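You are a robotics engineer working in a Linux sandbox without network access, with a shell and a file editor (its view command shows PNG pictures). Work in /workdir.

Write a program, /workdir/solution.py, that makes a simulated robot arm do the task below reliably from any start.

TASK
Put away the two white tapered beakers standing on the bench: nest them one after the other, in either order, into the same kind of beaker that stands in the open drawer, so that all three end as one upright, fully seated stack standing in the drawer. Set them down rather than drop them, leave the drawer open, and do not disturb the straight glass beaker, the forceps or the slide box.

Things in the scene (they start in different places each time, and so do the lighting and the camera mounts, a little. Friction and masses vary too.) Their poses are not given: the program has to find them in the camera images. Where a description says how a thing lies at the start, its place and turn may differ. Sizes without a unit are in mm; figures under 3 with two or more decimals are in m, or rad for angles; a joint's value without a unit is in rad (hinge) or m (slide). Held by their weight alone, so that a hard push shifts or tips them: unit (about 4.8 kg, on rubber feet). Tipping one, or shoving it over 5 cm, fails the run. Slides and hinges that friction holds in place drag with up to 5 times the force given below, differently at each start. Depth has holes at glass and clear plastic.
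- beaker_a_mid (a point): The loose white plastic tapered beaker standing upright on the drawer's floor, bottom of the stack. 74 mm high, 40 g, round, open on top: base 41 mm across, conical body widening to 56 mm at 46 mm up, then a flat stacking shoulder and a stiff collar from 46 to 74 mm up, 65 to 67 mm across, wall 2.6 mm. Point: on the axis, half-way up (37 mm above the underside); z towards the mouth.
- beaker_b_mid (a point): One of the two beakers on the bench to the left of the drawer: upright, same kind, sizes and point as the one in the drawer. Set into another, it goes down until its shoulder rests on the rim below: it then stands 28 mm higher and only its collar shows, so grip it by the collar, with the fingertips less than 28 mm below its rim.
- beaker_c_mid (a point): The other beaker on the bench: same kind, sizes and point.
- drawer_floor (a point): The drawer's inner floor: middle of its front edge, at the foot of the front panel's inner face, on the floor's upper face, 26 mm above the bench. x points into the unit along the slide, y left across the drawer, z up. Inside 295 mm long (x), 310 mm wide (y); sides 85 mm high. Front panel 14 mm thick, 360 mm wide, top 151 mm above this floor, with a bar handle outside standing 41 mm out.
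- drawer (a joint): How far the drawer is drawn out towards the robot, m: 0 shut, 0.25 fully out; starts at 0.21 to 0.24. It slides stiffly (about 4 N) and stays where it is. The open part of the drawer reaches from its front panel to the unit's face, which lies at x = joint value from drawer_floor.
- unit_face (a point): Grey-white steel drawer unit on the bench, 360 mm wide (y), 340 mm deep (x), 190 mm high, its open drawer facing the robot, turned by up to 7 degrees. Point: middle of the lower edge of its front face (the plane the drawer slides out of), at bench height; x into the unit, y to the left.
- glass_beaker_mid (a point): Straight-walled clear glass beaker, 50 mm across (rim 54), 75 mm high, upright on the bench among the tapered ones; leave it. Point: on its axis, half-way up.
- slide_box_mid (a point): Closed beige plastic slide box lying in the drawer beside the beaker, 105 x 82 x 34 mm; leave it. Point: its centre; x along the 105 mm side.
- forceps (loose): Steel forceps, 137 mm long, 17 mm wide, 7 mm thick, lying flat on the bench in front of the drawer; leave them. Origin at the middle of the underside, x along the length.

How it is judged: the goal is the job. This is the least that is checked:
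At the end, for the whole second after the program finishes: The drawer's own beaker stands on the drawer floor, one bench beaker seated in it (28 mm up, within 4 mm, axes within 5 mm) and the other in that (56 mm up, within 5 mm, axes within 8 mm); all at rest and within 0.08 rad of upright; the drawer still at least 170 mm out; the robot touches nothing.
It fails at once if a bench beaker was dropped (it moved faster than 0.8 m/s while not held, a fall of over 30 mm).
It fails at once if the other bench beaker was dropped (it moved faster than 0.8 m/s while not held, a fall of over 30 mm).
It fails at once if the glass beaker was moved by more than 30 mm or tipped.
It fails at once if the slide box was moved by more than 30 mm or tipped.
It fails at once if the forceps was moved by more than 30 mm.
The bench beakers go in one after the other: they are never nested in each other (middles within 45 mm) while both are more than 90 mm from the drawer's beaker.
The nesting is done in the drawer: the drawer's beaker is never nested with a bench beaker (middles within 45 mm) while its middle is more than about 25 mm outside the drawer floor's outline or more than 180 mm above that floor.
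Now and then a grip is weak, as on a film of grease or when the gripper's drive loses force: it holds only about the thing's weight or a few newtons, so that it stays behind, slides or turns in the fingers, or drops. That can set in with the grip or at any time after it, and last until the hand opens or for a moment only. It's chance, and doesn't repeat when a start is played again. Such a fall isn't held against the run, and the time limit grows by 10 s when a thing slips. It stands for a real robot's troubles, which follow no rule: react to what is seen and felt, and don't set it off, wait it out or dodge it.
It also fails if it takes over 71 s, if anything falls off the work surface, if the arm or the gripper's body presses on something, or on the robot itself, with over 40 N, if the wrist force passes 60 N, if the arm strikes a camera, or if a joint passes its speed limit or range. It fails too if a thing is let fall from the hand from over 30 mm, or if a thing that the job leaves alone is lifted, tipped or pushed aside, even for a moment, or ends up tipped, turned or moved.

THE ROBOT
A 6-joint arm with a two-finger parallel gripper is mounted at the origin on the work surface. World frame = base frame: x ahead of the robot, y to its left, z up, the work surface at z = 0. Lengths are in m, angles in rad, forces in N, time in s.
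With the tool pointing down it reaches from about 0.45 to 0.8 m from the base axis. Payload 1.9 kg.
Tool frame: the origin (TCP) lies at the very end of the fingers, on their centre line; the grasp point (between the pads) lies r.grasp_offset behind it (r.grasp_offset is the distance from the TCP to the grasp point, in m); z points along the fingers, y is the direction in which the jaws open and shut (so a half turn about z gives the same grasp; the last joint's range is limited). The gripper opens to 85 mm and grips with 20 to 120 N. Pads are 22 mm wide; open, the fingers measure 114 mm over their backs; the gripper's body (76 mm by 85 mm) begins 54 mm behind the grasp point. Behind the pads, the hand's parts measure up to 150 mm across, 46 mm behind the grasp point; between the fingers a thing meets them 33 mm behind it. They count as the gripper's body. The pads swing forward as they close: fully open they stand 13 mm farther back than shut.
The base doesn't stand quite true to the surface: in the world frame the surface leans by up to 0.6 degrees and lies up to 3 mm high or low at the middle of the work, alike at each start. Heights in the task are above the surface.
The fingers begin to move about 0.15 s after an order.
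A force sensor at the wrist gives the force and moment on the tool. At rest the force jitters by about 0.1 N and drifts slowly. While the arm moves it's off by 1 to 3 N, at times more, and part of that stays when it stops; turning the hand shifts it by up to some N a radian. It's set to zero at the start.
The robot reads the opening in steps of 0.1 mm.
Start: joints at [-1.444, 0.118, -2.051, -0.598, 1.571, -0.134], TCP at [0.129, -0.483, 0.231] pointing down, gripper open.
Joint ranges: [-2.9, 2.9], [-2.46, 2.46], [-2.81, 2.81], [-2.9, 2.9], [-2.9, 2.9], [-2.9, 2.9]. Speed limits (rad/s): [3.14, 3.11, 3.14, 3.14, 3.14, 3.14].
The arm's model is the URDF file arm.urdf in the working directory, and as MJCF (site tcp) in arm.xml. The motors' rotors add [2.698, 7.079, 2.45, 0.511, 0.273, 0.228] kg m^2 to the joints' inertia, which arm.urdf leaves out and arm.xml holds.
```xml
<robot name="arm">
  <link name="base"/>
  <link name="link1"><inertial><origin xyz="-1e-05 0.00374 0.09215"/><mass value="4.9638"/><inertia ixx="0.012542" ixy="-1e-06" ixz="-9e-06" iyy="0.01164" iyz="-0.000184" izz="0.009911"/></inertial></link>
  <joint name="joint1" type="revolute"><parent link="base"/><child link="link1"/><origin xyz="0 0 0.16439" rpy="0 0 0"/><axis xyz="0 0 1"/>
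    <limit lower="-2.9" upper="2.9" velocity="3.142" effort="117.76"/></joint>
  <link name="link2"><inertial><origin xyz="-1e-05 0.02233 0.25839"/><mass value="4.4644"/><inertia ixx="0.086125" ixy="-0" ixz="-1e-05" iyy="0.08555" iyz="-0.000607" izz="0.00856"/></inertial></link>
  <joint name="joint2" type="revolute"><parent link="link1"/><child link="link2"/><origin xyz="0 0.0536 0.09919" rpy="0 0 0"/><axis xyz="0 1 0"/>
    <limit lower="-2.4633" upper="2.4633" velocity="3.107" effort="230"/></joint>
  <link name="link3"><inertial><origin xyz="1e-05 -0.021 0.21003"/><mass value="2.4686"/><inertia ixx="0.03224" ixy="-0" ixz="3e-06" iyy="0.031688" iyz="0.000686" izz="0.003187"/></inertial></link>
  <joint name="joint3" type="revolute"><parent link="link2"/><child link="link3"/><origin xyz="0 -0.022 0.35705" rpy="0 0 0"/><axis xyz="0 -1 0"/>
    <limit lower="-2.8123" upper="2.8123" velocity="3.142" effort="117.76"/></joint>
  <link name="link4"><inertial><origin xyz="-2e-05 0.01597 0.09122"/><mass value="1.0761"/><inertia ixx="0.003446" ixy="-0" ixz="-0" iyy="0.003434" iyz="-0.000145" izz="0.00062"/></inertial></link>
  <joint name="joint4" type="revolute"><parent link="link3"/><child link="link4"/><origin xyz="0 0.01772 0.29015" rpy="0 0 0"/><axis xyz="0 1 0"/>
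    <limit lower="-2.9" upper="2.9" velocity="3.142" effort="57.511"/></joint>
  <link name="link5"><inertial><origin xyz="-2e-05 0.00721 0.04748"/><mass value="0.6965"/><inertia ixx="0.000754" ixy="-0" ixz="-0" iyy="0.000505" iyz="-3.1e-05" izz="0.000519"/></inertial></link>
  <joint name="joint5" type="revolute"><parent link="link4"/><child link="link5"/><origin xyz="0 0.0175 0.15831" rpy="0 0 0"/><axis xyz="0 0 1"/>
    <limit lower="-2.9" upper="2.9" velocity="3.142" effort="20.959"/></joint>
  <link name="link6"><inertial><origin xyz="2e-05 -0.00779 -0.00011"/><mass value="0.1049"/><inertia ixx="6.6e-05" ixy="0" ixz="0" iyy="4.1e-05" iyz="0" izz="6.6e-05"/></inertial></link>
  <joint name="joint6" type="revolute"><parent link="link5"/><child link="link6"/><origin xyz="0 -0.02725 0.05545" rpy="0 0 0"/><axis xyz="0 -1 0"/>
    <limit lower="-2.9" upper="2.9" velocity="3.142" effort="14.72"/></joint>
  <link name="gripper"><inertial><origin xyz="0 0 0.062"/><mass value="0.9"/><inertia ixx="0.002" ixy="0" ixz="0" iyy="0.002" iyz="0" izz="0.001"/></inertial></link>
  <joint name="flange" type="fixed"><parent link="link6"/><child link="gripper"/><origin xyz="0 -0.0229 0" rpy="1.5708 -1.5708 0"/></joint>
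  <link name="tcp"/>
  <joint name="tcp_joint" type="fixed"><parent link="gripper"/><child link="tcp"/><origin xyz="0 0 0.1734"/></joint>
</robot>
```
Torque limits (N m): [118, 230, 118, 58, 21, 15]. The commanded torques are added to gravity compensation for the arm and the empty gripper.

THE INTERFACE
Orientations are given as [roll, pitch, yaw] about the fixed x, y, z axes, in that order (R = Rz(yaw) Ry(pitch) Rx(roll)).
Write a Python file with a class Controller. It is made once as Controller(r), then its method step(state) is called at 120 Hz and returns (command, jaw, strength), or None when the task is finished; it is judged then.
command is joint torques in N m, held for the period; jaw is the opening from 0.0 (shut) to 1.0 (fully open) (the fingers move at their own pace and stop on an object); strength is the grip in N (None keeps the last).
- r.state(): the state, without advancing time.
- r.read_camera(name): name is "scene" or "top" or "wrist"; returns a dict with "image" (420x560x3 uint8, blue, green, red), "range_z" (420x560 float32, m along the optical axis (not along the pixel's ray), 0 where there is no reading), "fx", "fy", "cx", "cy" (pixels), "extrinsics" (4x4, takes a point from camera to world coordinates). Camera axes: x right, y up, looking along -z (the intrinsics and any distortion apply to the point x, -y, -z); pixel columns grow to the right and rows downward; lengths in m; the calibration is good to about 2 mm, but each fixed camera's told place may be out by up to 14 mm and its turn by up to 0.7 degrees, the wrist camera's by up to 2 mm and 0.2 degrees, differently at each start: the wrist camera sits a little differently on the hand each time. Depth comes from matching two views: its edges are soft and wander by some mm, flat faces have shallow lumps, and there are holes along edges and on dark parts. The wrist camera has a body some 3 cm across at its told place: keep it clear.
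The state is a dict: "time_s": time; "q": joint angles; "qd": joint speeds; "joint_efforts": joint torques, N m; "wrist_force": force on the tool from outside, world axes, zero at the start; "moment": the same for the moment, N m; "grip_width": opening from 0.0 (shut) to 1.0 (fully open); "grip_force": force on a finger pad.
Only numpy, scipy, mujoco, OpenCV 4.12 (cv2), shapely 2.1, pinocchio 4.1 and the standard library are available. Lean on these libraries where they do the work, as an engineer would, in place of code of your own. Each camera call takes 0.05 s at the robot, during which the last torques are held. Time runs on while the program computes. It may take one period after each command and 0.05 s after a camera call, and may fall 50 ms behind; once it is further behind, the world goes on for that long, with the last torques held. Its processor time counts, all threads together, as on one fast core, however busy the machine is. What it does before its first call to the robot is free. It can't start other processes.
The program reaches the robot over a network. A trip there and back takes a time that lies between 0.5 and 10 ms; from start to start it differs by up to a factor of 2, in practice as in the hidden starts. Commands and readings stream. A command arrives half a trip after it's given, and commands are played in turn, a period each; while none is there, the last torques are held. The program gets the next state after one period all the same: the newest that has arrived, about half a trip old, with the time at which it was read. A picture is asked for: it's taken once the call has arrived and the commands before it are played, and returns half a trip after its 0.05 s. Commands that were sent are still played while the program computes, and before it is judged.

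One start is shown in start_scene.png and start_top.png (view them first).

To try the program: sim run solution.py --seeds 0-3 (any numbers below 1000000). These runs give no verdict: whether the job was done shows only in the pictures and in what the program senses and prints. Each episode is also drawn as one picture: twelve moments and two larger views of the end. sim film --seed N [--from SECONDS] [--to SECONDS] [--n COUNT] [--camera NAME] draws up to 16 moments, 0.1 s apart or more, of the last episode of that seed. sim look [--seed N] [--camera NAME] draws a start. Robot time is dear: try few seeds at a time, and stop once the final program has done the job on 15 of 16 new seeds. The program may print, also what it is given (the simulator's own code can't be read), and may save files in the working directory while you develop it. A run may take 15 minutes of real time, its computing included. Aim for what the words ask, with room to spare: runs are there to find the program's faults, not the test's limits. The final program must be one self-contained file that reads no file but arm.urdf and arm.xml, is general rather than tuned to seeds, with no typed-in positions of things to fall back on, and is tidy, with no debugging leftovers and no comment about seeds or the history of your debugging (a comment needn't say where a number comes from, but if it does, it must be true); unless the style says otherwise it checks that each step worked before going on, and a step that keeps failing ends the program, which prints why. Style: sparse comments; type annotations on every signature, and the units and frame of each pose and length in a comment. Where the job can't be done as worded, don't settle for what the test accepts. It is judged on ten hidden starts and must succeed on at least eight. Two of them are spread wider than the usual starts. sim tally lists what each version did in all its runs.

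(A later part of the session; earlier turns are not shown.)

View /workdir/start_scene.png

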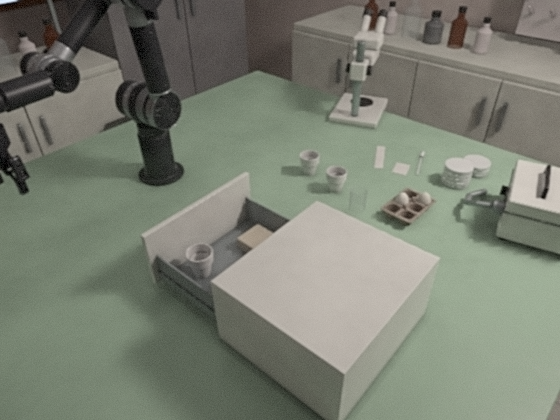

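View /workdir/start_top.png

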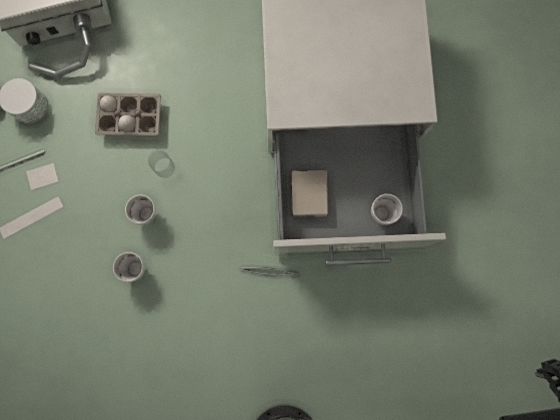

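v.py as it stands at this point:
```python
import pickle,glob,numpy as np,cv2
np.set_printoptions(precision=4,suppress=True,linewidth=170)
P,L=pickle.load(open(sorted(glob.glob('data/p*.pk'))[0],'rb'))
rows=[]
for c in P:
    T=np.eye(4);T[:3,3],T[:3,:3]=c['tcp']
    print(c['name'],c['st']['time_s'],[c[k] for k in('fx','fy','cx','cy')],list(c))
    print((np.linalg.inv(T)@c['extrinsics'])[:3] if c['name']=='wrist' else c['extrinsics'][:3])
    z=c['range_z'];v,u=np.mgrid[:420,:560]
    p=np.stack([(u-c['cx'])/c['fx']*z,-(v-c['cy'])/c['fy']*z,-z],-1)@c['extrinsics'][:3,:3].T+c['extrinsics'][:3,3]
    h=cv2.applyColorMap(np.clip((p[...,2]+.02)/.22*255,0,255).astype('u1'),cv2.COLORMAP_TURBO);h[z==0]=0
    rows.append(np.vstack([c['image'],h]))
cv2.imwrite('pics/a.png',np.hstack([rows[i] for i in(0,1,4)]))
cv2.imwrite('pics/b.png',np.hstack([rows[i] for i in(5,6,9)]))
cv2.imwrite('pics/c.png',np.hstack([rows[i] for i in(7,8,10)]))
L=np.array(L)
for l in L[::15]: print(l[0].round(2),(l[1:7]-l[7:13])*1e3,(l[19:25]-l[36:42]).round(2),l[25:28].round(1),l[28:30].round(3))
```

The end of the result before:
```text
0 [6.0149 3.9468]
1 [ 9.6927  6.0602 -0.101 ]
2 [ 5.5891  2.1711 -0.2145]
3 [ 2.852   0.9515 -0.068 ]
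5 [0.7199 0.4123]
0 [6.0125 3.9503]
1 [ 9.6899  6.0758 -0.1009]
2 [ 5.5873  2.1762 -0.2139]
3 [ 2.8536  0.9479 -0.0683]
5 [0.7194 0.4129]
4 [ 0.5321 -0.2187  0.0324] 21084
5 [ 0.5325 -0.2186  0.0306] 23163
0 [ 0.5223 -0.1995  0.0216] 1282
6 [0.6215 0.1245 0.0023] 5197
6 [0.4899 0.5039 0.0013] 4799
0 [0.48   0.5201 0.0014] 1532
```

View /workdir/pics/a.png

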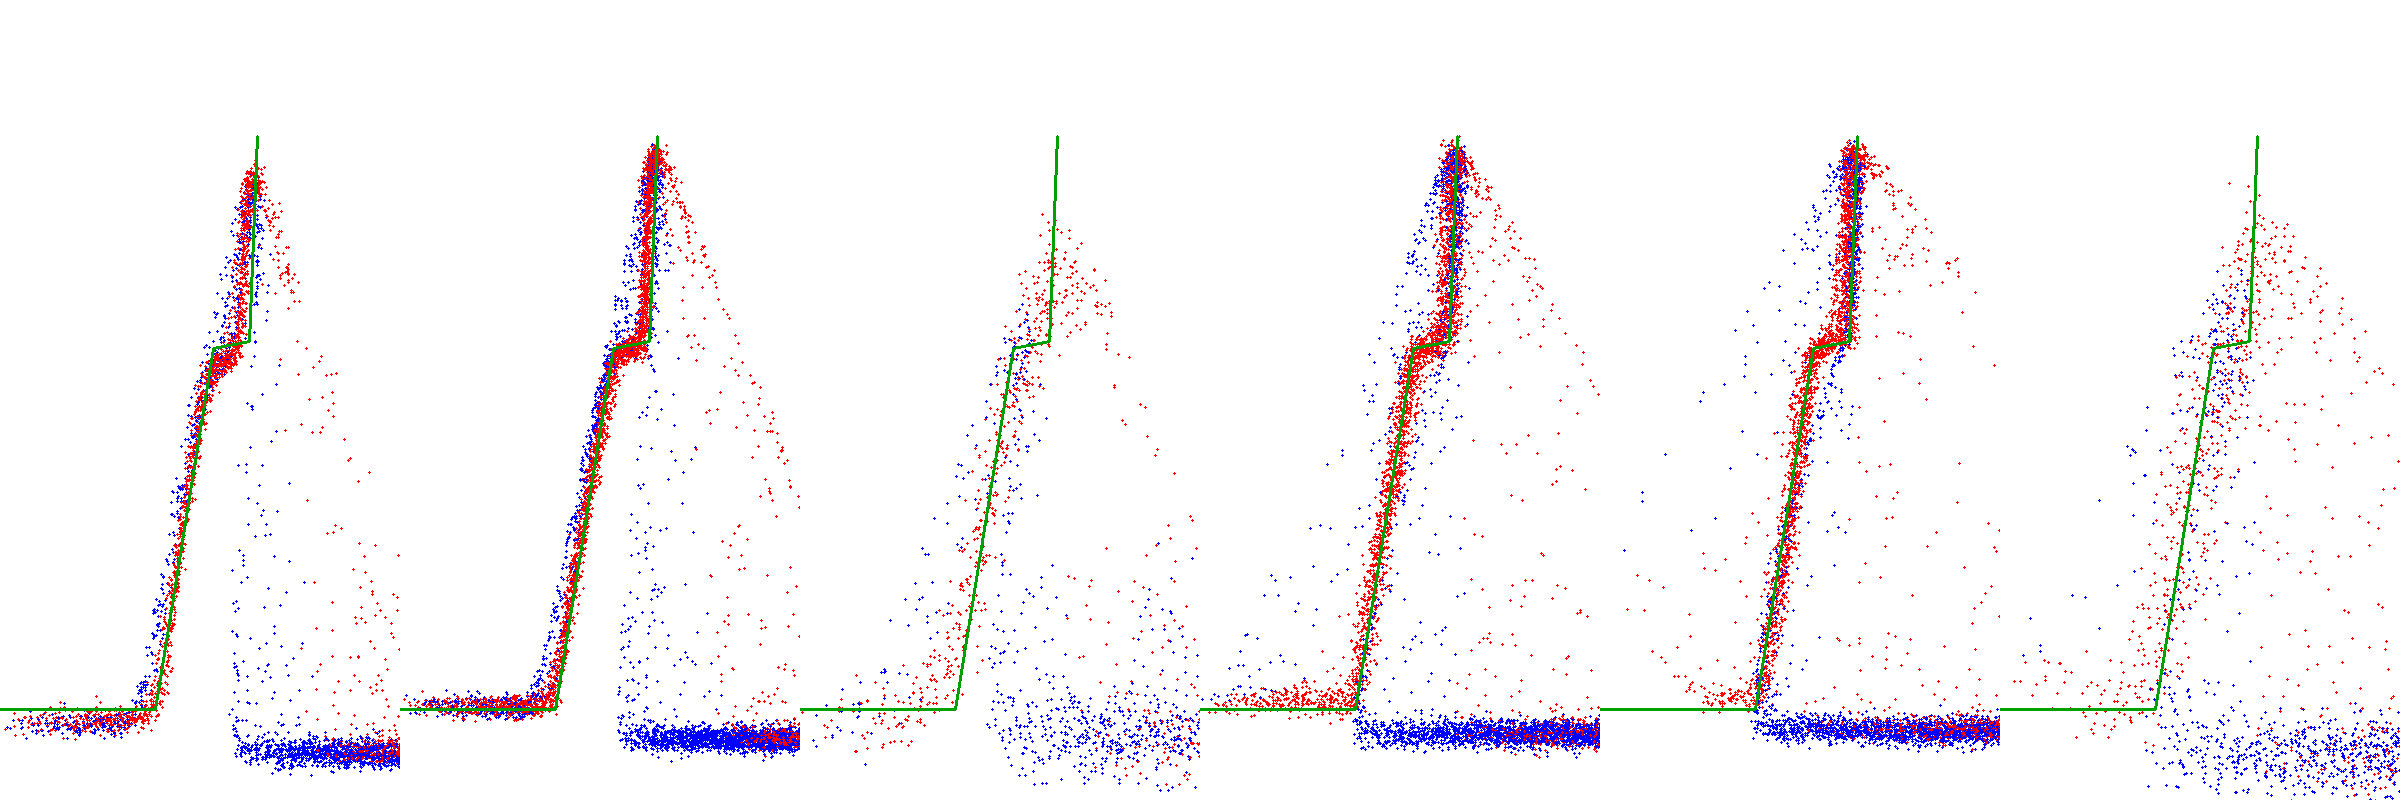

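```bash
cd /workdir; cat > solution.py <<'E'
"""Nest the two bench beakers into the one standing in the open drawer.

The top camera says roughly where things are; the wrist camera measures each beaker, on the
bench, in the hand and in the stack, by fitting its profile to the depth points.

Lengths are in m, angles in rad, forces in N and times in s. Points, directions and poses are
in the world frame unless a comment says otherwise.
"""
from __future__ import annotations

from collections.abc import Callable, Generator, Iterable
from dataclasses import dataclass
from typing import Any

import cv2
import numpy as np
import pinocchio as pin
from scipy import ndimage
from scipy.interpolate import CubicSpline
from scipy.optimize import least_squares
from scipy.spatial import cKDTree

Array = np.ndarray
Steps = Generator[None, None, Any]  # yields once per control period

DT = 1 / 120
UP = np.array([0.0, 0.0, 1.0])

# Beaker frame, m: heights from the underside, radii from the axis.
BEAKER_HEIGHT = 0.074
BEAKER_RADIUS = 0.0335
HALF_WALL = 0.0013
NEST_RISE = 0.028
MID_WALL = np.array([[0.0, 0.0027], [0.0196, 0.0027], [0.0268, 0.0473], [0.0312, 0.0473],
                     [0.0322, 0.0735]])  # (radius, height)
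UPRIGHT = 0.1  # rad, most tilt of a beaker taken as standing
GOOD_FIT = 0.6  # least share of its silhouette that a fitted beaker must explain

# Heights above the bench, m.
DRAWER_FLOOR = 0.026
GLASS_HEIGHT = 0.075
TRAVEL_Z = 0.27  # of the TCP; a held beaker then clears the drawer unit

# Height maps: world x, y of the first cell, and cell size, m; rows run along x.
MAP_ORIGIN = np.array([0.26, -0.65])
CELL = 0.004
MAP_SHAPE = (165, 350)

GRIP_FORCE = 40.0
GRIP_DEPTH = 0.026  # m, TCP below the rim; at the collar's width the tips end about 7 mm short of it
SIDE_GRIP_HEIGHT = 0.063  # m, beaker frame: where a fallen beaker is held
SIDE_GRIP_DEPTH = 0.014  # m, TCP beyond a fallen beaker's axis
HOLDING = 0.6  # least jaw opening, 0 to 1, with a collar between the pads
MAX_SETBACKS = 6

# The open hand as spheres: x, y, z in the tool frame and radius, m.
HAND = np.array([[0, side * y, z, radius] for side in (-1, 1) for y, z, radius in (
    (0.047, -0.022, 0.011), (0.047, -0.035, 0.011), (0.050, -0.048, 0.016),
    (0.055, -0.065, 0.021), (0.045, -0.088, 0.024))]
    + [[0, 0, z, 0.045] for z in (-0.100, -0.130, -0.160)] + [[0.073, 0.020, -0.143, 0.022]])
LINK_RADIUS = 0.05  # m
ROOMY = 0.025  # m, clearance beyond which more is no better


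class Setback(Exception):
    """A step did not work, and the job can go on from a new look."""


class Failure(Exception):
    """The job cannot go on."""


def unit(vector: Array) -> Array:
    return vector / np.linalg.norm(vector)


def turn(axis: Array, angle: float) -> Array:
    return pin.exp3(axis * angle)


def align(source: Array, target: Array) -> Array:
    """The shortest rotation taking one direction to another."""
    return pin.Quaternion.FromTwoVectors(source, target).matrix()


def pointing_down(yaw: float) -> Array:
    return pin.rpy.rpyToMatrix(np.pi, 0.0, yaw)


def at_height(pose: pin.SE3, z: float) -> pin.SE3:
    return pin.SE3(pose.rotation, np.r_[pose.translation[:2], z])


def transform(pose: pin.SE3, points: Array) -> Array:
    flat = np.ascontiguousarray(points).reshape(-1, 1, 3)
    return cv2.transform(flat, pose.homogeneous[:3]).reshape(points.shape)


def disc(radius: int) -> Array:
    """Structuring element; radius in pixels."""
    return cv2.getStructuringElement(cv2.MORPH_ELLIPSE, (2 * radius + 1, 2 * radius + 1))


@dataclass
class Beaker:
    base: Array  # middle of the underside, m
    axis: Array  # unit vector towards the mouth

    @property
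    def tilt(self) -> float:
        return float(np.arccos(np.clip(self.axis[2], -1, 1)))

    @property
    def rim(self) -> Array:
        return self.point(BEAKER_HEIGHT)

    def point(self, height: float) -> Array:
        return self.base + height * self.axis

    def moved(self, pose: pin.SE3) -> Beaker:
        return Beaker(pose.act(self.base), pose.rotation @ self.axis)

    def outline(self) -> Array:
        """Points round the base, the shoulder and the rim, m."""
        angles = np.linspace(0, 2 * np.pi, 24, endpoint=False)
        ring = np.c_[np.cos(angles), np.sin(angles)] @ align(UP, self.axis)[:, :2].T
        return np.vstack([self.point(h) + (r + HALF_WALL) * ring for r, h in MID_WALL[[1, 3, 4]]])

    def misfit(self, points: Array, eye: Array) -> Array:
        """Signed distance, m, of each point from the side of the wall that faces the eye."""
        height = (points - self.base) @ self.axis
        radial = points - self.base - np.outer(height, self.axis)
        radius = np.linalg.norm(radial, axis=1) + 1e-9
        edges = np.diff(MID_WALL, axis=0)
        gaps = np.c_[radius, height][:, None] - MID_WALL[:-1]
        along = np.clip((gaps * edges).sum(-1) / (edges ** 2).sum(-1), 0, 1)
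        gaps -= along[..., None] * edges
        gap = gaps[np.arange(len(points)), (gaps ** 2).sum(-1).argmin(1)]
        away = radial * (gap[:, :1] / radius[:, None]) + gap[:, 1:] * self.axis
        side = np.sign(((eye - points) * away).sum(1))
        return side * np.linalg.norm(gap, axis=1) - HALF_WALL


class Picture:
    """A depth picture as points; `usable` marks the pixels that show the scene."""

    def __init__(self, shot: dict[str, Any]) -> None:
        self.focal = np.array([shot["fx"], -shot["fy"]])
        self.centre = np.array([shot["cx"], shot["cy"]])
        depth = shot["range_z"].astype(float)
        rows, columns = np.indices(depth.shape)
        self.camera = pin.SE3.Identity()
        self.points = np.dstack([(columns - self.centre[0]) / self.focal[0] * depth,
                                 (rows - self.centre[1]) / self.focal[1] * depth, -depth])
        self.usable = depth > 0
        self.holes = depth <= 0
        self.shift(pin.SE3(np.array(shot["extrinsics"], dtype=float)))

    def shift(self, motion: pin.SE3) -> None:
        self.camera = motion * self.camera
        self.points = transform(motion, self.points)

    def pixels(self, points: Array) -> Array:
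        """Column and row of each point."""
        local = transform(self.camera.inverse(), points)
        return np.round(local[:, :2] / -local[:, 2:] * self.focal + self.centre).astype(np.int32)

    def silhouette(self, beaker: Beaker, margin: int = 0) -> Array:
        mask = np.zeros(self.usable.shape, np.uint8)
        cv2.fillConvexPoly(mask, cv2.convexHull(self.pixels(beaker.outline())), 1)
        return cv2.dilate(mask, disc(margin)) > 0

    def erase(self, beaker: Beaker) -> None:
        self.usable &= ~self.silhouette(beaker, 5)

    def erase_hand(self, tool: pin.SE3, opening: float) -> None:
        """`opening` is the distance between the pads, m."""
        x, y, z = np.moveaxis(transform(tool.inverse(), self.points), -1, 0)  # tool frame
        finger = (abs(x) < 0.025) & (abs(y) > opening / 2 - 0.002) & (z < 0)
        hand = self.usable & (abs(x) < 0.06) & (abs(y) < 0.09) & (finger | (z < -0.05))
        hand = cv2.morphologyEx(hand.astype(np.uint8), cv2.MORPH_CLOSE, np.ones((21, 21), np.uint8))
        rest = cv2.dilate(hand, disc(4)) == 0
        self.usable &= rest
        self.holes &= rest

    def level(self) -> None:
        """Move the picture so that the bench lies at z = 0."""
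        points = self.points[::6, ::6][self.usable[::6, ::6]]
        plane = np.zeros(3)  # slope along x, slope along y, height at the origin
        for band in (0.04, 0.015, 0.006):
            design = np.c_[points[:, :2], np.ones(len(points))]
            near = abs(points[:, 2] - design @ plane) < band
            plane = np.linalg.lstsq(design[near], points[near, 2], rcond=None)[0]
        self.shift(pin.SE3(align(np.r_[-plane[:2], 1.0], UP), -plane[2] * UP))

    def near(self, place: Array, radius: float) -> Array:
        """The points within a radius of the vertical through a place."""
        points = self.points[self.usable]
        return points[((points[:, :2] - place[:2]) ** 2).sum(1) < radius ** 2]

    def height_map(self) -> Array:
        points = self.points[self.usable]
        cells = np.round((points[:, :2] - MAP_ORIGIN) / CELL).astype(int)
        inside = ((cells >= 0) & (cells < MAP_SHAPE)).all(1)
        heights = np.zeros(MAP_SHAPE[0] * MAP_SHAPE[1])
        np.maximum.at(heights, cells[inside] @ [MAP_SHAPE[1], 1], points[inside, 2])
        return cv2.morphologyEx(heights.reshape(MAP_SHAPE), cv2.MORPH_CLOSE, disc(1))

    def glass(self) -> Array:
        """Points filling the places where an upright on the bench lies wholly in a depth hole."""
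        _, labels, stats, _ = cv2.connectedComponentsWithStats(self.holes.astype(np.uint8))
        holes = (self.holes & (stats[:, cv2.CC_STAT_AREA] > 25)[labels]).astype(np.uint8)
        holes = cv2.morphologyEx(holes, cv2.MORPH_CLOSE, disc(11))
        holes = cv2.morphologyEx(holes, cv2.MORPH_OPEN, disc(4))
        places = map_places().reshape(-1, 2)
        hidden = np.ones(len(places), bool)
        for z in (0.01, GLASS_HEIGHT - 0.005):
            pixels = self.pixels(np.c_[places, np.full(len(places), z)])
            hidden &= ndimage.map_coordinates(holes, pixels.T[::-1], order=0) > 0
        return np.vstack([np.c_[places[hidden], np.full(hidden.sum(), z)]
                          for z in np.linspace(0.02, GLASS_HEIGHT, 4)])

    def obstacles(self) -> Array:
        return np.vstack([self.points[::2, ::2][self.usable[::2, ::2]], self.glass()])

    def agreement(self, beaker: Beaker) -> float:
        """The share of the beaker's silhouette in which its wall is seen."""
        points = self.points[self.silhouette(beaker) & self.usable]
        if len(points) < 400:
            return 0.0
        points = points[::1 + len(points) // 1500]
        return float(np.mean(abs(beaker.misfit(points, self.camera.translation)) < 0.002))

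    def fit(self, points: Array, guesses: Iterable[Beaker]) -> Beaker | None:
        """The beaker that best explains the points, if any does."""
        points = points[::1 + len(points) // 2500]
        best, best_score = None, GOOD_FIT
        for beaker in guesses:
            for reach, scale, count in ((0.02, 0.004, 250), (0.008, 0.002, 250), (0.004, 0.001, 900)):
                close = points[abs(beaker.misfit(points, self.camera.translation)) < reach]
                if len(close) > 30:
                    beaker = self.refine(beaker, close[::1 + len(close) // count], scale)
            score = self.agreement(beaker)
            if score > best_score:
                best, best_score = beaker, score
            if best_score > 0.8:
                break
        return best

    def refine(self, guess: Beaker, points: Array, scale: float) -> Beaker:
        """Robust fit; misfits well over `scale`, m, count little."""
        half = BEAKER_HEIGHT / 2
        across = align(UP, guess.axis)[:, :2]

        def varied(change: Array) -> Beaker:
            axis = unit(guess.axis + across @ change[3:] / half)
            return Beaker(guess.point(half) + change[:3] - half * axis, axis)

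        def misfit(change: Array) -> Array:
            return varied(change).misfit(points, self.camera.translation)

        return varied(least_squares(misfit, np.zeros(5), loss="cauchy", f_scale=scale, x_scale=0.01,
                                    ftol=1e-3, max_nfev=12).x)

    def find_beaker(self, place: Array) -> Beaker | None:
        """The beaker at about this x, y, whether it stands or lies."""
        score = ring_score(self.height_map())
        score[np.linalg.norm(map_places() - place[:2], axis=-1) > 0.045] = -1
        centre = map_places().reshape(-1, 2)[score.argmax()]
        ring, core = self.near(centre, BEAKER_RADIUS), self.near(place, 0.025)
        if min(len(ring), len(core)) < 50:
            return None
        rim_z, top_z = np.percentile(ring[:, 2], 99), np.percentile(core[:, 2], 97)
        points = self.near(centre, 0.05)
        found = self.fit(points[points[:, 2] > rim_z - BEAKER_HEIGHT + 0.002],
                         [Beaker(np.r_[centre, rim_z - BEAKER_HEIGHT], UP)])
        if found is not None:
            return found
        points = self.near(place, 0.075)
        middle = np.r_[place[:2], top_z - BEAKER_RADIUS]
        axes = [turn(UP, yaw) @ [np.sin(tilt), 0, np.cos(tilt)] for tilt, count in ((1.32, 8), (0.6, 4))
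                for yaw in np.linspace(0, 2 * np.pi, count, endpoint=False)]
        return self.fit(points[points[:, 2] > top_z - 0.058],
                        [Beaker(middle - 0.04 * axis, axis) for axis in axes])


def map_places() -> Array:
    """World x, y of each height map cell, m."""
    return MAP_ORIGIN + CELL * np.moveaxis(np.indices(MAP_SHAPE), 0, -1)


def ring_mean(heights: Array, inner: float, outer: float) -> Array:
    """Mean between two radii, m, round each cell."""
    reach = int(outer / CELL)
    radius = CELL * np.hypot(*np.mgrid[-reach:reach + 1, -reach:reach + 1])
    ring = ((radius >= inner) & (radius <= outer)).astype(float)
    return cv2.filter2D(heights, -1, ring / ring.sum())


def ring_score(heights: Array) -> Array:
    """How far, m, a beaker's collar at each cell stands above both its inside and its outside."""
    return ring_mean(heights, 0.026, 0.035) - np.maximum(ring_mean(heights, 0.0, 0.015),
                                                         ring_mean(heights, 0.042, 0.048))


def peaks(score: Array, least: float) -> list[Array]:
    """World x, y of the local maxima, best first."""
    score, places, found = score.copy(), map_places(), []
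    while score.max() > least:
        found.append(places.reshape(-1, 2)[score.argmax()])
        score[np.linalg.norm(places - found[-1], axis=-1) < 0.06] = least
    return found


class Arm:
    """Kinematics, and a computed-torque servo that follows `q`, `qd` and `qdd`."""

    ROTORS = np.array([2.698, 7.079, 2.45, 0.511, 0.273, 0.228])  # kg m^2
    DRY_FRICTION = np.array([6.0, 9.7, 5.6, 2.85, 1.0, 0.72])  # N m
    VISCOUS_FRICTION = np.array([3.9, 6.0, 2.2, 0.95, 0.5, 0.4])  # N m s/rad
    KP, KD, KI = 500.0, 40.0, 2000.0

    def __init__(self, q: Array) -> None:
        self.model = pin.buildModelFromUrdf("arm.urdf")
        self.model.gravity.setZero()
        self.model.armature = self.ROTORS
        self.data = self.model.createData()
        self.tcp = self.model.getFrameId("tcp")
        self.hold(q)

    def hold(self, q: Array) -> None:
        self.q, self.qd, self.qdd = q.copy(), np.zeros(6), np.zeros(6)
        self.integral = np.zeros(6)

    def pose(self, q: Array) -> pin.SE3:
        pin.framesForwardKinematics(self.model, self.data, q)
        return self.data.oMf[self.tcp].copy()

    def solve(self, pose: pin.SE3, q: Array) -> Array | None:
        """Joints near `q` that put the tool at a pose, elbow up and well inside their ranges."""
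        for _ in range(60):
            error = pin.log6(self.pose(q).actInv(pose)).vector
            if np.linalg.norm(error) < 1e-5:
                q = np.r_[q[:5], (q[5] + np.pi) % (2 * np.pi) - np.pi]
                inside = (abs(q) < self.model.upperPositionLimit - 0.1).all()
                return q if inside and q[2] < -0.3 and abs(q[3]) < 2.0 and np.sin(q[4]) > 0.15 else None
            jacobian = pin.computeFrameJacobian(self.model, self.data, q, self.tcp)
            step = np.linalg.solve(jacobian.T @ jacobian + 1e-5 * np.eye(6), jacobian.T @ error)
            q = q + step * min(1.0, 0.3 / abs(step).max())
        return None

    def gaps(self, q: Array, obstacles: cKDTree) -> Array:
        """Distance, m, from each sphere of the hand and forearm to the nearest obstacle."""
        hand = transform(self.pose(q), HAND[:, :3])
        joints = [self.data.oMi[index].translation for index in (3, 4, 5, 6)]
        links = np.vstack([np.linspace(a, b, 5) for a, b in zip(joints, joints[1:])])
        centres = np.vstack([hand, links])
        radii = np.r_[HAND[:, 3], np.full(len(links), LINK_RADIUS)]
        return np.minimum(obstacles.query(centres, distance_upper_bound=0.08)[0], centres[:, 2]) - radii

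    def torque(self, q: Array, qd: Array) -> Array:
        error = self.q - q
        self.integral = np.clip(self.integral + error * DT, -1e-3, 1e-3)
        qdd = self.qdd + self.KP * error + self.KD * (self.qd - qd) + self.KI * self.integral
        sliding = np.clip((self.qd + 8 * error) / 0.005, -1, 1)
        friction = 0.9 * self.DRY_FRICTION * sliding + self.VISCOUS_FRICTION * self.qd
        limit = 0.9 * self.model.effortLimit
        return np.clip(pin.rnea(self.model, self.data, q, qd, qdd) + friction, -limit, limit)


class Controller:
    def __init__(self, r: Any) -> None:
        cv2.setNumThreads(1)
        self.robot = r
        self.state = r.state()
        self.park = np.array(self.state["q"])
        self.arm = Arm(self.park)
        self.jaw = 1.0
        self.resting = False  # zero torque, so that friction holds the arm while the program thinks
        self.lift_force = 0.0  # upward wrist force, smoothed

        self.top: Picture | None = None
        self.top_offset = np.zeros(3)  # wrist camera's measure of a place less the top camera's
        self.background = np.zeros(MAP_SHAPE)  # the top camera's height map without the beakers
        self.hints: list[Array] = []  # x, y of loose beakers, as the top camera measures
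        self.homes: list[Array] = []  # places on the bench that a beaker has been taken from
        self.stack = Beaker(np.zeros(3), UP)  # the stack's top beaker
        self.floor_z = 0.0
        self.nested = 0
        self.stack_yaw = 0.0
        self.stack_obstacles: cKDTree | None = None
        self.held = Beaker(np.zeros(3), UP)  # tool frame
        self.job = self.run()

    def step(self, state: dict[str, Any]) -> tuple[Array, float, float] | None:
        self.state = state
        self.lift_force += 0.35 * (state["wrist_force"][2] - self.lift_force)
        try:
            next(self.job)
        except StopIteration:
            return None
        except Failure as reason:
            self.report(f"giving up: {reason}")
            return None
        torque = np.zeros(6) if self.resting else self.arm.torque(self.q, np.array(state["qd"]))
        return torque, self.jaw, GRIP_FORCE

    def report(self, text: str) -> None:
        print(f"{self.state['time_s']:5.1f} s  {text}")

    @property
    def q(self) -> Array:
        return np.array(self.state["q"])

    @property
    def tool(self) -> pin.SE3:
        return self.arm.pose(self.q)

    def lost(self) -> bool:
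        return self.jaw == 0 and self.state["grip_width"] < HOLDING

    # Motion

    def wait(self, duration: float) -> Steps:
        for _ in range(round(duration / DT)):
            yield

    def follow(self, knots: list[Array], speed: float, stop: Callable[[], bool] | None = None) -> Steps:
        """Move through joint knots at a peak TCP speed, m/s. Returns whether `stop` ended it."""
        path = CubicSpline(np.linspace(0, 1, len(knots)), knots)
        samples = path(np.linspace(0, 1, 9))
        length = np.linalg.norm(np.diff([self.arm.pose(q).translation for q in samples], axis=0), axis=1).sum()
        sweep = 8 * abs(np.diff(samples, axis=0)).max()
        duration = max(0.2, 1.875 * length / speed, 1.875 * sweep / 2.0,
                       np.sqrt(5.8 * length / 2.0), np.sqrt(5.8 * sweep / 7.0))
        self.resting = False
        self.arm.hold(knots[0])
        phase, pace, stopped = 0.0, 1.0, False
        while phase < 1 and pace > 0:
            stopped = stopped or (stop is not None and stop())
            phase = min(1.0, phase + pace * DT / duration)
            s = phase ** 3 * (10 - 15 * phase + 6 * phase ** 2)
            sd = 30 * (phase * (1 - phase)) ** 2 * pace / duration
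            sdd = 60 * phase * (1 - phase) * (1 - 2 * phase) * (pace / duration) ** 2
            if stopped:
                pace -= DT * 2.5 / max(sd * length / pace, 1e-3)  # brakes at 2.5 m/s^2
            self.arm.q, self.arm.qd = path(s), path(s, 1) * sd
            self.arm.qdd = path(s, 2) * sd ** 2 + path(s, 1) * sdd
            yield
        self.arm.hold(self.q if stopped else self.arm.q)
        return stopped

    def reach(self, pose: pin.SE3, q: Array) -> Array:
        solution = self.arm.solve(pose, q)
        if solution is None:
            raise Failure(f"cannot reach {pose.translation.round(3)}")
        return solution

    def line(self, goal: pin.SE3, speed: float, stop: Callable[[], bool] | None = None) -> Steps:
        knots = [self.arm.q]
        start = self.arm.pose(self.arm.q)
        for share in np.linspace(0, 1, 7)[1:]:
            knots.append(self.reach(pin.SE3.Interpolate(start, goal, share), knots[-1]))
        return (yield from self.follow(knots, speed, stop))

    def rise(self) -> Steps:
        pose = self.arm.pose(self.arm.q)
        if pose.translation[2] < TRAVEL_Z - 0.01:
            yield from self.line(at_height(pose, TRAVEL_Z), 0.4)

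    def travel(self, q: Array) -> Steps:
        if abs(q - self.arm.q).max() > 0.002:
            yield from self.follow([self.arm.q, q], 0.55 if self.jaw == 0 else 0.9, self.lost)

    def posture(self, pose: pin.SE3) -> Array:
        """A starting guess for the joints at a pose: the parked arm, swung round to it."""
        bearing = np.arctan2(pose.translation[1], pose.translation[0])
        yaw = np.arctan2(-pose.rotation[0, 1], -pose.rotation[1, 1] * 1.0)
        return np.r_[bearing, self.park[1:5], (bearing + yaw + np.pi) % (2 * np.pi) - np.pi]

    def roomiest(self, options: Iterable[tuple[pin.SE3, float]], obstacles: cKDTree) -> tuple[pin.SE3, Array]:
        """Of (tool pose, cost) options, the best that clears the obstacles, and the joints above it."""
        best, best_cost = None, np.inf
        for pose, cost in sorted(options, key=lambda option: option[1]):
            if cost >= best_cost:
                break
            low = self.arm.solve(pose, self.posture(pose))
            high = None if low is None else self.arm.solve(at_height(pose, TRAVEL_Z), low)
            if high is None or abs(high[5] - low[5]) > 2:
                continue
            gaps = self.arm.gaps(low, obstacles)
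            cost += 10 * (np.clip(1 - gaps / ROOMY, 0, None) ** 2).sum()
            if gaps.min() > 0 and cost < best_cost:
                best, best_cost = (pose, high), cost
        if best is None:
            raise Setback("no room for the hand")
        return best

    def open_jaws(self) -> Steps:
        self.jaw = 1.0
        for _ in range(round(1.5 / DT)):
            if self.state["grip_width"] > 0.97:
                return
            yield
        raise Failure("the jaws do not open")

    # Seeing

    def shoot(self, camera: str) -> Steps:
        yield from self.wait(0.1)
        self.resting = True
        yield from self.wait(0.03)
        picture = Picture(self.robot.read_camera(camera))
        if camera == "wrist":
            picture.erase_hand(self.tool, 0.085 * self.state["grip_width"])
        return picture

    def survey(self) -> Steps:
        """Take the top picture with the arm out of its way. Returns its height map."""
        yield from self.travel(self.park)
        self.top = yield from self.shoot("top")
        self.top.level()
        return self.top.height_map()

    def first_survey(self) -> Steps:
        """Returns x, y of the likely beakers in the drawer, and notes those on the bench."""
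        heights = yield from self.survey()
        self.background = cv2.dilate(heights, disc(1))
        in_drawer = []
        for place in peaks(ring_score(heights), 0.02):
            distance = np.linalg.norm(map_places() - place, axis=-1)
            ground = np.median(heights[(distance > 0.042) & (distance < 0.06)])
            (in_drawer if ground > DRAWER_FLOOR / 2 else self.hints).append(place)
            self.background[distance < 0.048] = ground
        return in_drawer

    def search(self) -> Steps:
        """Find the loose beakers anew, as what stands out from the background."""
        heights = yield from self.survey()
        stack = self.stack.moved(pin.SE3(np.eye(3), -self.top_offset))
        self.top.erase(stack)
        new = (heights > self.background + 0.012) & (np.linalg.norm(map_places() - stack.base[:2], axis=-1) > 0.04)
        self.hints = peaks(ring_mean(new.astype(float), 0.0, 0.036), 0.35)

    def look(self, place: Array, yaw: float) -> Steps:
        """Returns the beaker at about this x, y, or None, and the picture."""
        bearing = np.arctan2(place[1], place[0])
        spot = unit(place[:2]) * np.clip(np.linalg.norm(place[:2]), 0.35, 0.76)
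        pose = pin.SE3(pointing_down(np.clip(yaw, bearing - 2.6, bearing + 2.6)), np.r_[spot, TRAVEL_Z])
        yield from self.travel(self.reach(pose, self.posture(pose)))
        picture = yield from self.shoot("wrist")
        return picture.find_beaker(place), picture

    def surroundings(self, beaker: Beaker, picture: Picture) -> cKDTree:
        """All that the top camera and a wrist picture show, but for this beaker."""
        picture.erase(beaker)
        self.top.erase(beaker.moved(pin.SE3(np.eye(3), -self.top_offset)))
        points = np.vstack([picture.obstacles(), self.top.obstacles() + self.top_offset])
        points = points[points[:, 2] > 0.014]
        return cKDTree(points, balanced_tree=False, compact_nodes=False)

    def measure_held(self) -> Steps:
        """Update where the beaker sits in the hand. Returns whether it was seen there."""
        picture = yield from self.shoot("wrist")
        tool = self.tool
        expected = self.held.moved(tool)
        points = picture.near(expected.point(0.05), 0.07)
        points = points[np.linalg.norm(points - expected.point(0.04), axis=1) < 0.075]
        guesses = []
        for angle in (0.0, 0.4, -0.4, 0.9, -0.9):
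            axis = turn(tool.rotation[:, 1], angle) @ expected.axis
            guesses += [Beaker(expected.rim - slid * UP - BEAKER_HEIGHT * axis, axis) for slid in (0.0, 0.014)]
        found = picture.fit(points, guesses)
        if self.lost():
            raise Setback("the beaker slipped out of the hand")
        if found is not None:
            self.held = found.moved(tool.inverse())
        return found is not None

    # The job

    def find_stack(self, places: list[Array]) -> Steps:
        for place in places[:3]:
            beaker, picture = yield from self.look(place, self.stack_yaw)
            if beaker is not None and beaker.tilt < UPRIGHT and abs(beaker.base[2] - DRAWER_FLOOR) < 0.013:
                self.top_offset[:2] = beaker.rim[:2] - place
                self.floor_z = beaker.base[2]
                self.stack, self.stack_obstacles = beaker, self.surroundings(beaker, picture)
                return
        raise Failure("no beaker seen standing in the drawer")

    def check_stack(self) -> Steps:
        """Count the seated beakers. One that sits askew on top is taken back to the bench."""
        beaker, picture = yield from self.look(self.stack.rim, self.stack_yaw)
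        if beaker is None:
            raise Setback("the stack is not seen")
        rise = beaker.base[2] - self.floor_z
        level = round(rise / NEST_RISE)
        if beaker.tilt < 0.07 and abs(rise - level * NEST_RISE) < 0.004 and 0 <= level <= 2:
            self.stack, self.nested = beaker, level
        elif beaker.point(BEAKER_HEIGHT / 2)[2] > self.stack.point(BEAKER_HEIGHT / 2)[2] + 0.015:
            self.report("a beaker sits askew on the stack")
            yield from self.pick(beaker, self.surroundings(beaker, picture))
            yield from self.stand_on_bench()
            yield from self.check_stack()
        else:
            raise Failure("the stack has been knocked over")

    def find_loose(self) -> Steps:
        """Returns the next beaker to put away and the obstacles round it."""
        if not self.hints:
            yield from self.search()
        while self.hints:
            hint = self.hints.pop(0)
            beaker, picture = yield from self.look(hint + self.top_offset[:2], self.stack_yaw)
            if beaker is None or np.linalg.norm(beaker.rim[:2] - self.stack.rim[:2]) < 0.02:
                continue
            if beaker.tilt < UPRIGHT and beaker.base[2] < DRAWER_FLOOR / 2:
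                self.homes.append(beaker.base)
            return beaker, self.surroundings(beaker, picture)
        raise Setback("no loose beaker seen")

    def grasps(self, beaker: Beaker) -> list[tuple[pin.SE3, float]]:
        """Tool poses that hold the collar, each with a cost."""
        if beaker.tilt < 0.6:
            axis = UP if beaker.tilt < UPRIGHT else beaker.axis
            tcp = beaker.point(BEAKER_HEIGHT - GRIP_DEPTH)
            return [(pin.SE3(align(UP, axis) @ pointing_down(self.stack_yaw + angle), tcp), abs(angle))
                    for angle in np.radians(np.arange(-120, 121, 10))]
        if beaker.tilt > 2.0:
            raise Setback("a beaker lies upside down")
        # A fallen beaker is taken from its mouth's side, so that the hand leans little once it is upright.
        across = unit(np.cross(UP, beaker.axis))
        options = []
        for lean in np.radians([45, 35, 25, 15, 5]):
            forward = turn(across, lean) @ -UP
            tcp = beaker.point(SIDE_GRIP_HEIGHT) + SIDE_GRIP_DEPTH * forward
            for jaws in (across, -across):
                rotation = np.c_[np.cross(jaws, forward), jaws, forward]
                options.append((pin.SE3(rotation, tcp), 2 * abs(lean - np.radians(38))))
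        return options

    def pick(self, beaker: Beaker, obstacles: cKDTree) -> Steps:
        grasp, above = self.roomiest(self.grasps(beaker), obstacles)
        yield from self.travel(above)
        yield from self.line(at_height(grasp, grasp.translation[2] + 0.045), 0.4)
        calm = self.lift_force
        if (yield from self.line(grasp, 0.12, lambda: self.lift_force > calm + 8)):
            raise Setback("the hand met something on its way to the beaker")
        self.jaw = 0.0
        yield from self.wait(0.6)
        if self.lost():
            raise Setback("the jaws closed on nothing")
        self.held = gripped = beaker.moved(self.tool.inverse())
        yield from self.line(at_height(grasp, grasp.translation[2] + 0.012), 0.1)
        seen = yield from self.measure_held()
        slid = (gripped.moved(self.tool).point(0.06) - self.held.moved(self.tool).point(0.06))[2]
        if not seen or slid > 0.005:
            yield from self.line(at_height(grasp, grasp.translation[2] + np.clip(slid, 0, 0.011)), 0.05)
            raise Setback("the beaker did not come up with the hand")
        if (yield from self.line(at_height(grasp, TRAVEL_Z), 0.35, self.lost)):
            raise Setback("the beaker slipped out of the hand")

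    def placing(self, base: Array, yaw: float) -> pin.SE3:
        """The tool pose that stands the held beaker upright with its underside at `base`."""
        rotation = pointing_down(yaw) @ align(self.held.axis, -UP)
        return pin.SE3(rotation, base - rotation @ self.held.base)

    def lower(self, goal: pin.SE3, clear: float) -> Steps:
        """Bring the held beaker down until it bears; nothing is in its way `clear` m above the goal.

        Returns whether it got down to the goal.
        """
        z = goal.translation[2]

        def pressing(limit: float) -> Callable[[], bool]:
            calm = self.lift_force
            return lambda: self.lift_force > calm + limit or self.lost()

        blocked = yield from self.line(at_height(goal, z + clear), 0.3, pressing(10.0))
        if not blocked:
            yield from self.wait(0.05)
            blocked = yield from self.line(at_height(goal, z + 0.005), 0.09, pressing(6.0))
        if not blocked:
            yield from self.wait(0.05)
            yield from self.line(at_height(goal, z - 0.004), 0.025, pressing(2.5))
        if self.lost():
            raise Setback("the beaker slipped out of the hand")
        return self.tool.translation[2] < z + 0.006

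    def nest(self) -> Steps:
        """Seat the held beaker in the stack. Returns False, still holding it, if it will not go."""
        seat = np.r_[self.stack.point(0.06)[:2], self.floor_z + (self.nested + 1) * NEST_RISE]
        options = [(self.placing(seat, self.stack_yaw + angle), abs(angle))
                   for angle in np.radians(np.arange(-90, 91, 10))]
        try:
            goal, above = self.roomiest(options, self.stack_obstacles)
            yaw = self.stack_yaw + np.radians(10 * ([pose for pose, _ in options].index(goal) - 9))
        except Setback as reason:
            raise Failure(f"{reason} at the stack")
        yield from self.travel(above)
        if not (yield from self.measure_held()) or self.held.axis[2] > -np.cos(0.25):
            return False
        goal = self.placing(seat, yaw)
        if self.arm.gaps(self.reach(goal, self.q), self.stack_obstacles).min() < 0:
            return False
        yield from self.line(at_height(goal, TRAVEL_Z), 0.1)
        seated = yield from self.lower(goal, BEAKER_HEIGHT - NEST_RISE + 0.015)
        if seated:
            yield from self.open_jaws()
        yield from self.rise()
        self.stack_yaw = yaw
        return seated

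    def stand_on_bench(self) -> Steps:
        """Stand the held beaker where one stood before, to be picked afresh."""
        obstacles = cKDTree(self.top.obstacles() + self.top_offset)
        homes = [home for home in self.homes if obstacles.query(home + 0.05 * UP)[0] > BEAKER_RADIUS + 0.006]
        yaws = np.radians(np.arange(-180, 180, 20))
        yield from self.measure_held()
        places = [(home, yaw) for home in homes for yaw in yaws]
        options = [(self.placing(home, yaw), 0.3 * abs(yaw)) for home, yaw in places]
        try:
            goal, above = self.roomiest(options, obstacles)
        except Setback:
            raise Failure("no room on the bench to stand the beaker")
        home, yaw = places[[pose for pose, _ in options].index(goal)]
        yield from self.travel(above)
        yield from self.measure_held()
        goal = self.placing(home, yaw)
        yield from self.line(at_height(goal, TRAVEL_Z), 0.2)
        if not (yield from self.lower(goal, 0.03)) and self.tool.translation[2] > goal.translation[2] + 0.025:
            raise Failure("something is in the way on the bench")
        yield from self.open_jaws()
        yield from self.rise()
        self.hints.insert(0, home[:2] - self.top_offset[:2])

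    def put_one_away(self) -> Steps:
        beaker, obstacles = yield from self.find_loose()
        try:
            yield from self.pick(beaker, obstacles)
        except Setback:
            self.hints.insert(0, beaker.point(0.04)[:2] - self.top_offset[:2])
            raise
        if beaker.tilt > 0.6:
            self.report("standing a fallen beaker up")
            yield from self.stand_on_bench()
            return
        if not (yield from self.nest()):
            self.report("the beaker cannot be nested as it is held")
            yield from self.stand_on_bench()
        yield from self.check_stack()

    def run(self) -> Steps:
        yield from self.find_stack((yield from self.first_survey()))
        setbacks, doubt = 0, False
        while self.nested < 2:
            try:
                if doubt:
                    yield from self.check_stack()
                    doubt = False
                else:
                    yield from self.put_one_away()
            except Setback as reason:
                setbacks += 1
                if setbacks > MAX_SETBACKS:
                    raise Failure(str(reason))
                self.report(f"{reason}; trying again")
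                doubt = np.linalg.norm(self.tool.translation[:2] - self.stack.base[:2]) < 0.2
                yield from self.open_jaws()
                yield from self.rise()
        self.report("both beakers are seated in the drawer")
E
cat > t1.py <<'E'
import pickle,glob,time,numpy as np,cv2
from solution import *
np.set_printoptions(precision=4,suppress=True,linewidth=170)
ims=[]
for f in sorted(glob.glob('data/p*.pk')):
    P,L=pickle.load(open(f,'rb'))
    t=time.time();top=Picture(P[0]);top.level();H=top.height_map();S=ring_score(H);pk=peaks(S,.006);print(time.time()-t)
    for p in pk[:7]: print(p,S[tuple(np.round((p-MAP_ORIGIN)/CELL).astype(int))])
    g=top.glass();im=cv2.applyColorMap(np.clip(H/.2*255,0,255).astype('u1'),cv2.COLORMAP_TURBO)
    c=np.round((g[:,:2]-MAP_ORIGIN)/CELL).astype(int);im[c[:,0],c[:,1]]=255
    for i in(4,5,6):
        t=time.time();w=Picture(P[i]);w.erase_hand(pin.SE3(P[i]['tcp'][1],P[i]['tcp'][0]),.085);t1=time.time()-t
        g=w.glass();c=np.round((g[:,:2]-MAP_ORIGIN)/CELL).astype(int);im[c[:,0],c[:,1],1]=0;im[c[:,0],c[:,1],2]=255
        for p in pk[:4]:
            t=time.time();b=w.find_beaker(p);print(i,p,b,b and w.agreement(b),round(t1,3),round(time.time()-t,3))
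    ims.append(cv2.resize(im[::-1,::-1],None,fx=3,fy=3,interpolation=0))
cv2.imwrite('pics/a.png',np.vstack(ims))
a=Arm(np.zeros(6));q=np.array([-1.444,0.118,-2.051,-0.598,1.571,-0.134]);print(a.pose(q));print(pin.rnea(a.model,a.data,q,np.zeros(6),np.ones(6)))
E
python t1.py
```

View /workdir/pics/a.png

```text
0.05898761749267578
[ 0.428 -0.23 ] 0.05544505760443198
[ 0.436 -0.29 ] 0.04034001679974811
[ 0.42  -0.122] 0.04029961855008915
[0.48  0.526] 0.039765963319020284
[ 0.452 -0.046] 0.03917779362268008
[0.616 0.142] 0.03750291778443236
[ 0.524 -0.202] 0.03649527672595497
4 [ 0.428 -0.23 ] None None 0.019 0.395
4 [ 0.436 -0.29 ] None None 0.019 0.399
4 [ 0.42  -0.122] None None 0.019 0.402
4 [0.48  0.526] None None 0.019 0.036
5 [ 0.428 -0.23 ] None None 0.013 0.38
5 [ 0.436 -0.29 ] None None 0.013 0.399
5 [ 0.42  -0.122] None None 0.013 0.517
5 [0.48  0.526] None None 0.013 0.044
6 [ 0.428 -0.23 ] None None 0.012 0.045
6 [ 0.436 -0.29 ] None None 0.012 0.044
6 [ 0.42  -0.122] None None 0.012 0.046
6 [0.48  0.526] Beaker(base=array([ 0.4894,  0.5057, -0.0004]), axis=array([ 0.0021, -0.0101,  0.9999])) 0.8716356107660456 0.012 0.089
0.034381866455078125
[ 0.412 -0.25 ] 0.05320334387177423
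[ 0.468 -0.09 ] 0.0510519269865204
[ 0.444 -0.354] 0.045800081976586665
[ 0.42 -0.15] 0.04094280106664837
[ 0.4  -0.31] 0.037671480621926934
[ 0.544 -0.286] 0.03642163001727913
[0.676 0.226] 0.036163208856942984
4 [ 0.412 -0.25 ] None None 0.007 0.363
4 [ 0.468 -0.09 ] None None 0.007 0.359
4 [ 0.444 -0.354] None None 0.007 0.396
4 [ 0.42 -0.15] None None 0.007 0.399
5 [ 0.412 -0.25 ] None None 0.007 0.38
5 [ 0.468 -0.09 ] None None 0.007 0.417
5 [ 0.444 -0.354] None None 0.007 0.413
5 [ 0.42 -0.15] None None 0.007 0.387
6 [ 0.412 -0.25 ] None None 0.008 0.034
6 [ 0.468 -0.09 ] None None 0.008 0.41
6 [ 0.444 -0.354] None None 0.008 0.036
6 [ 0.42 -0.15] None None 0.008 0.034
  R =
    0.257846    -0.966186  0.000179831
   -0.966186    -0.257846  0.000228741
-0.000174638 -0.000232731           -1
  p =  0.12899 -0.48308 0.231153

[3.3577 7.9858 2.4174 0.6036 0.3364 0.228 ]
```

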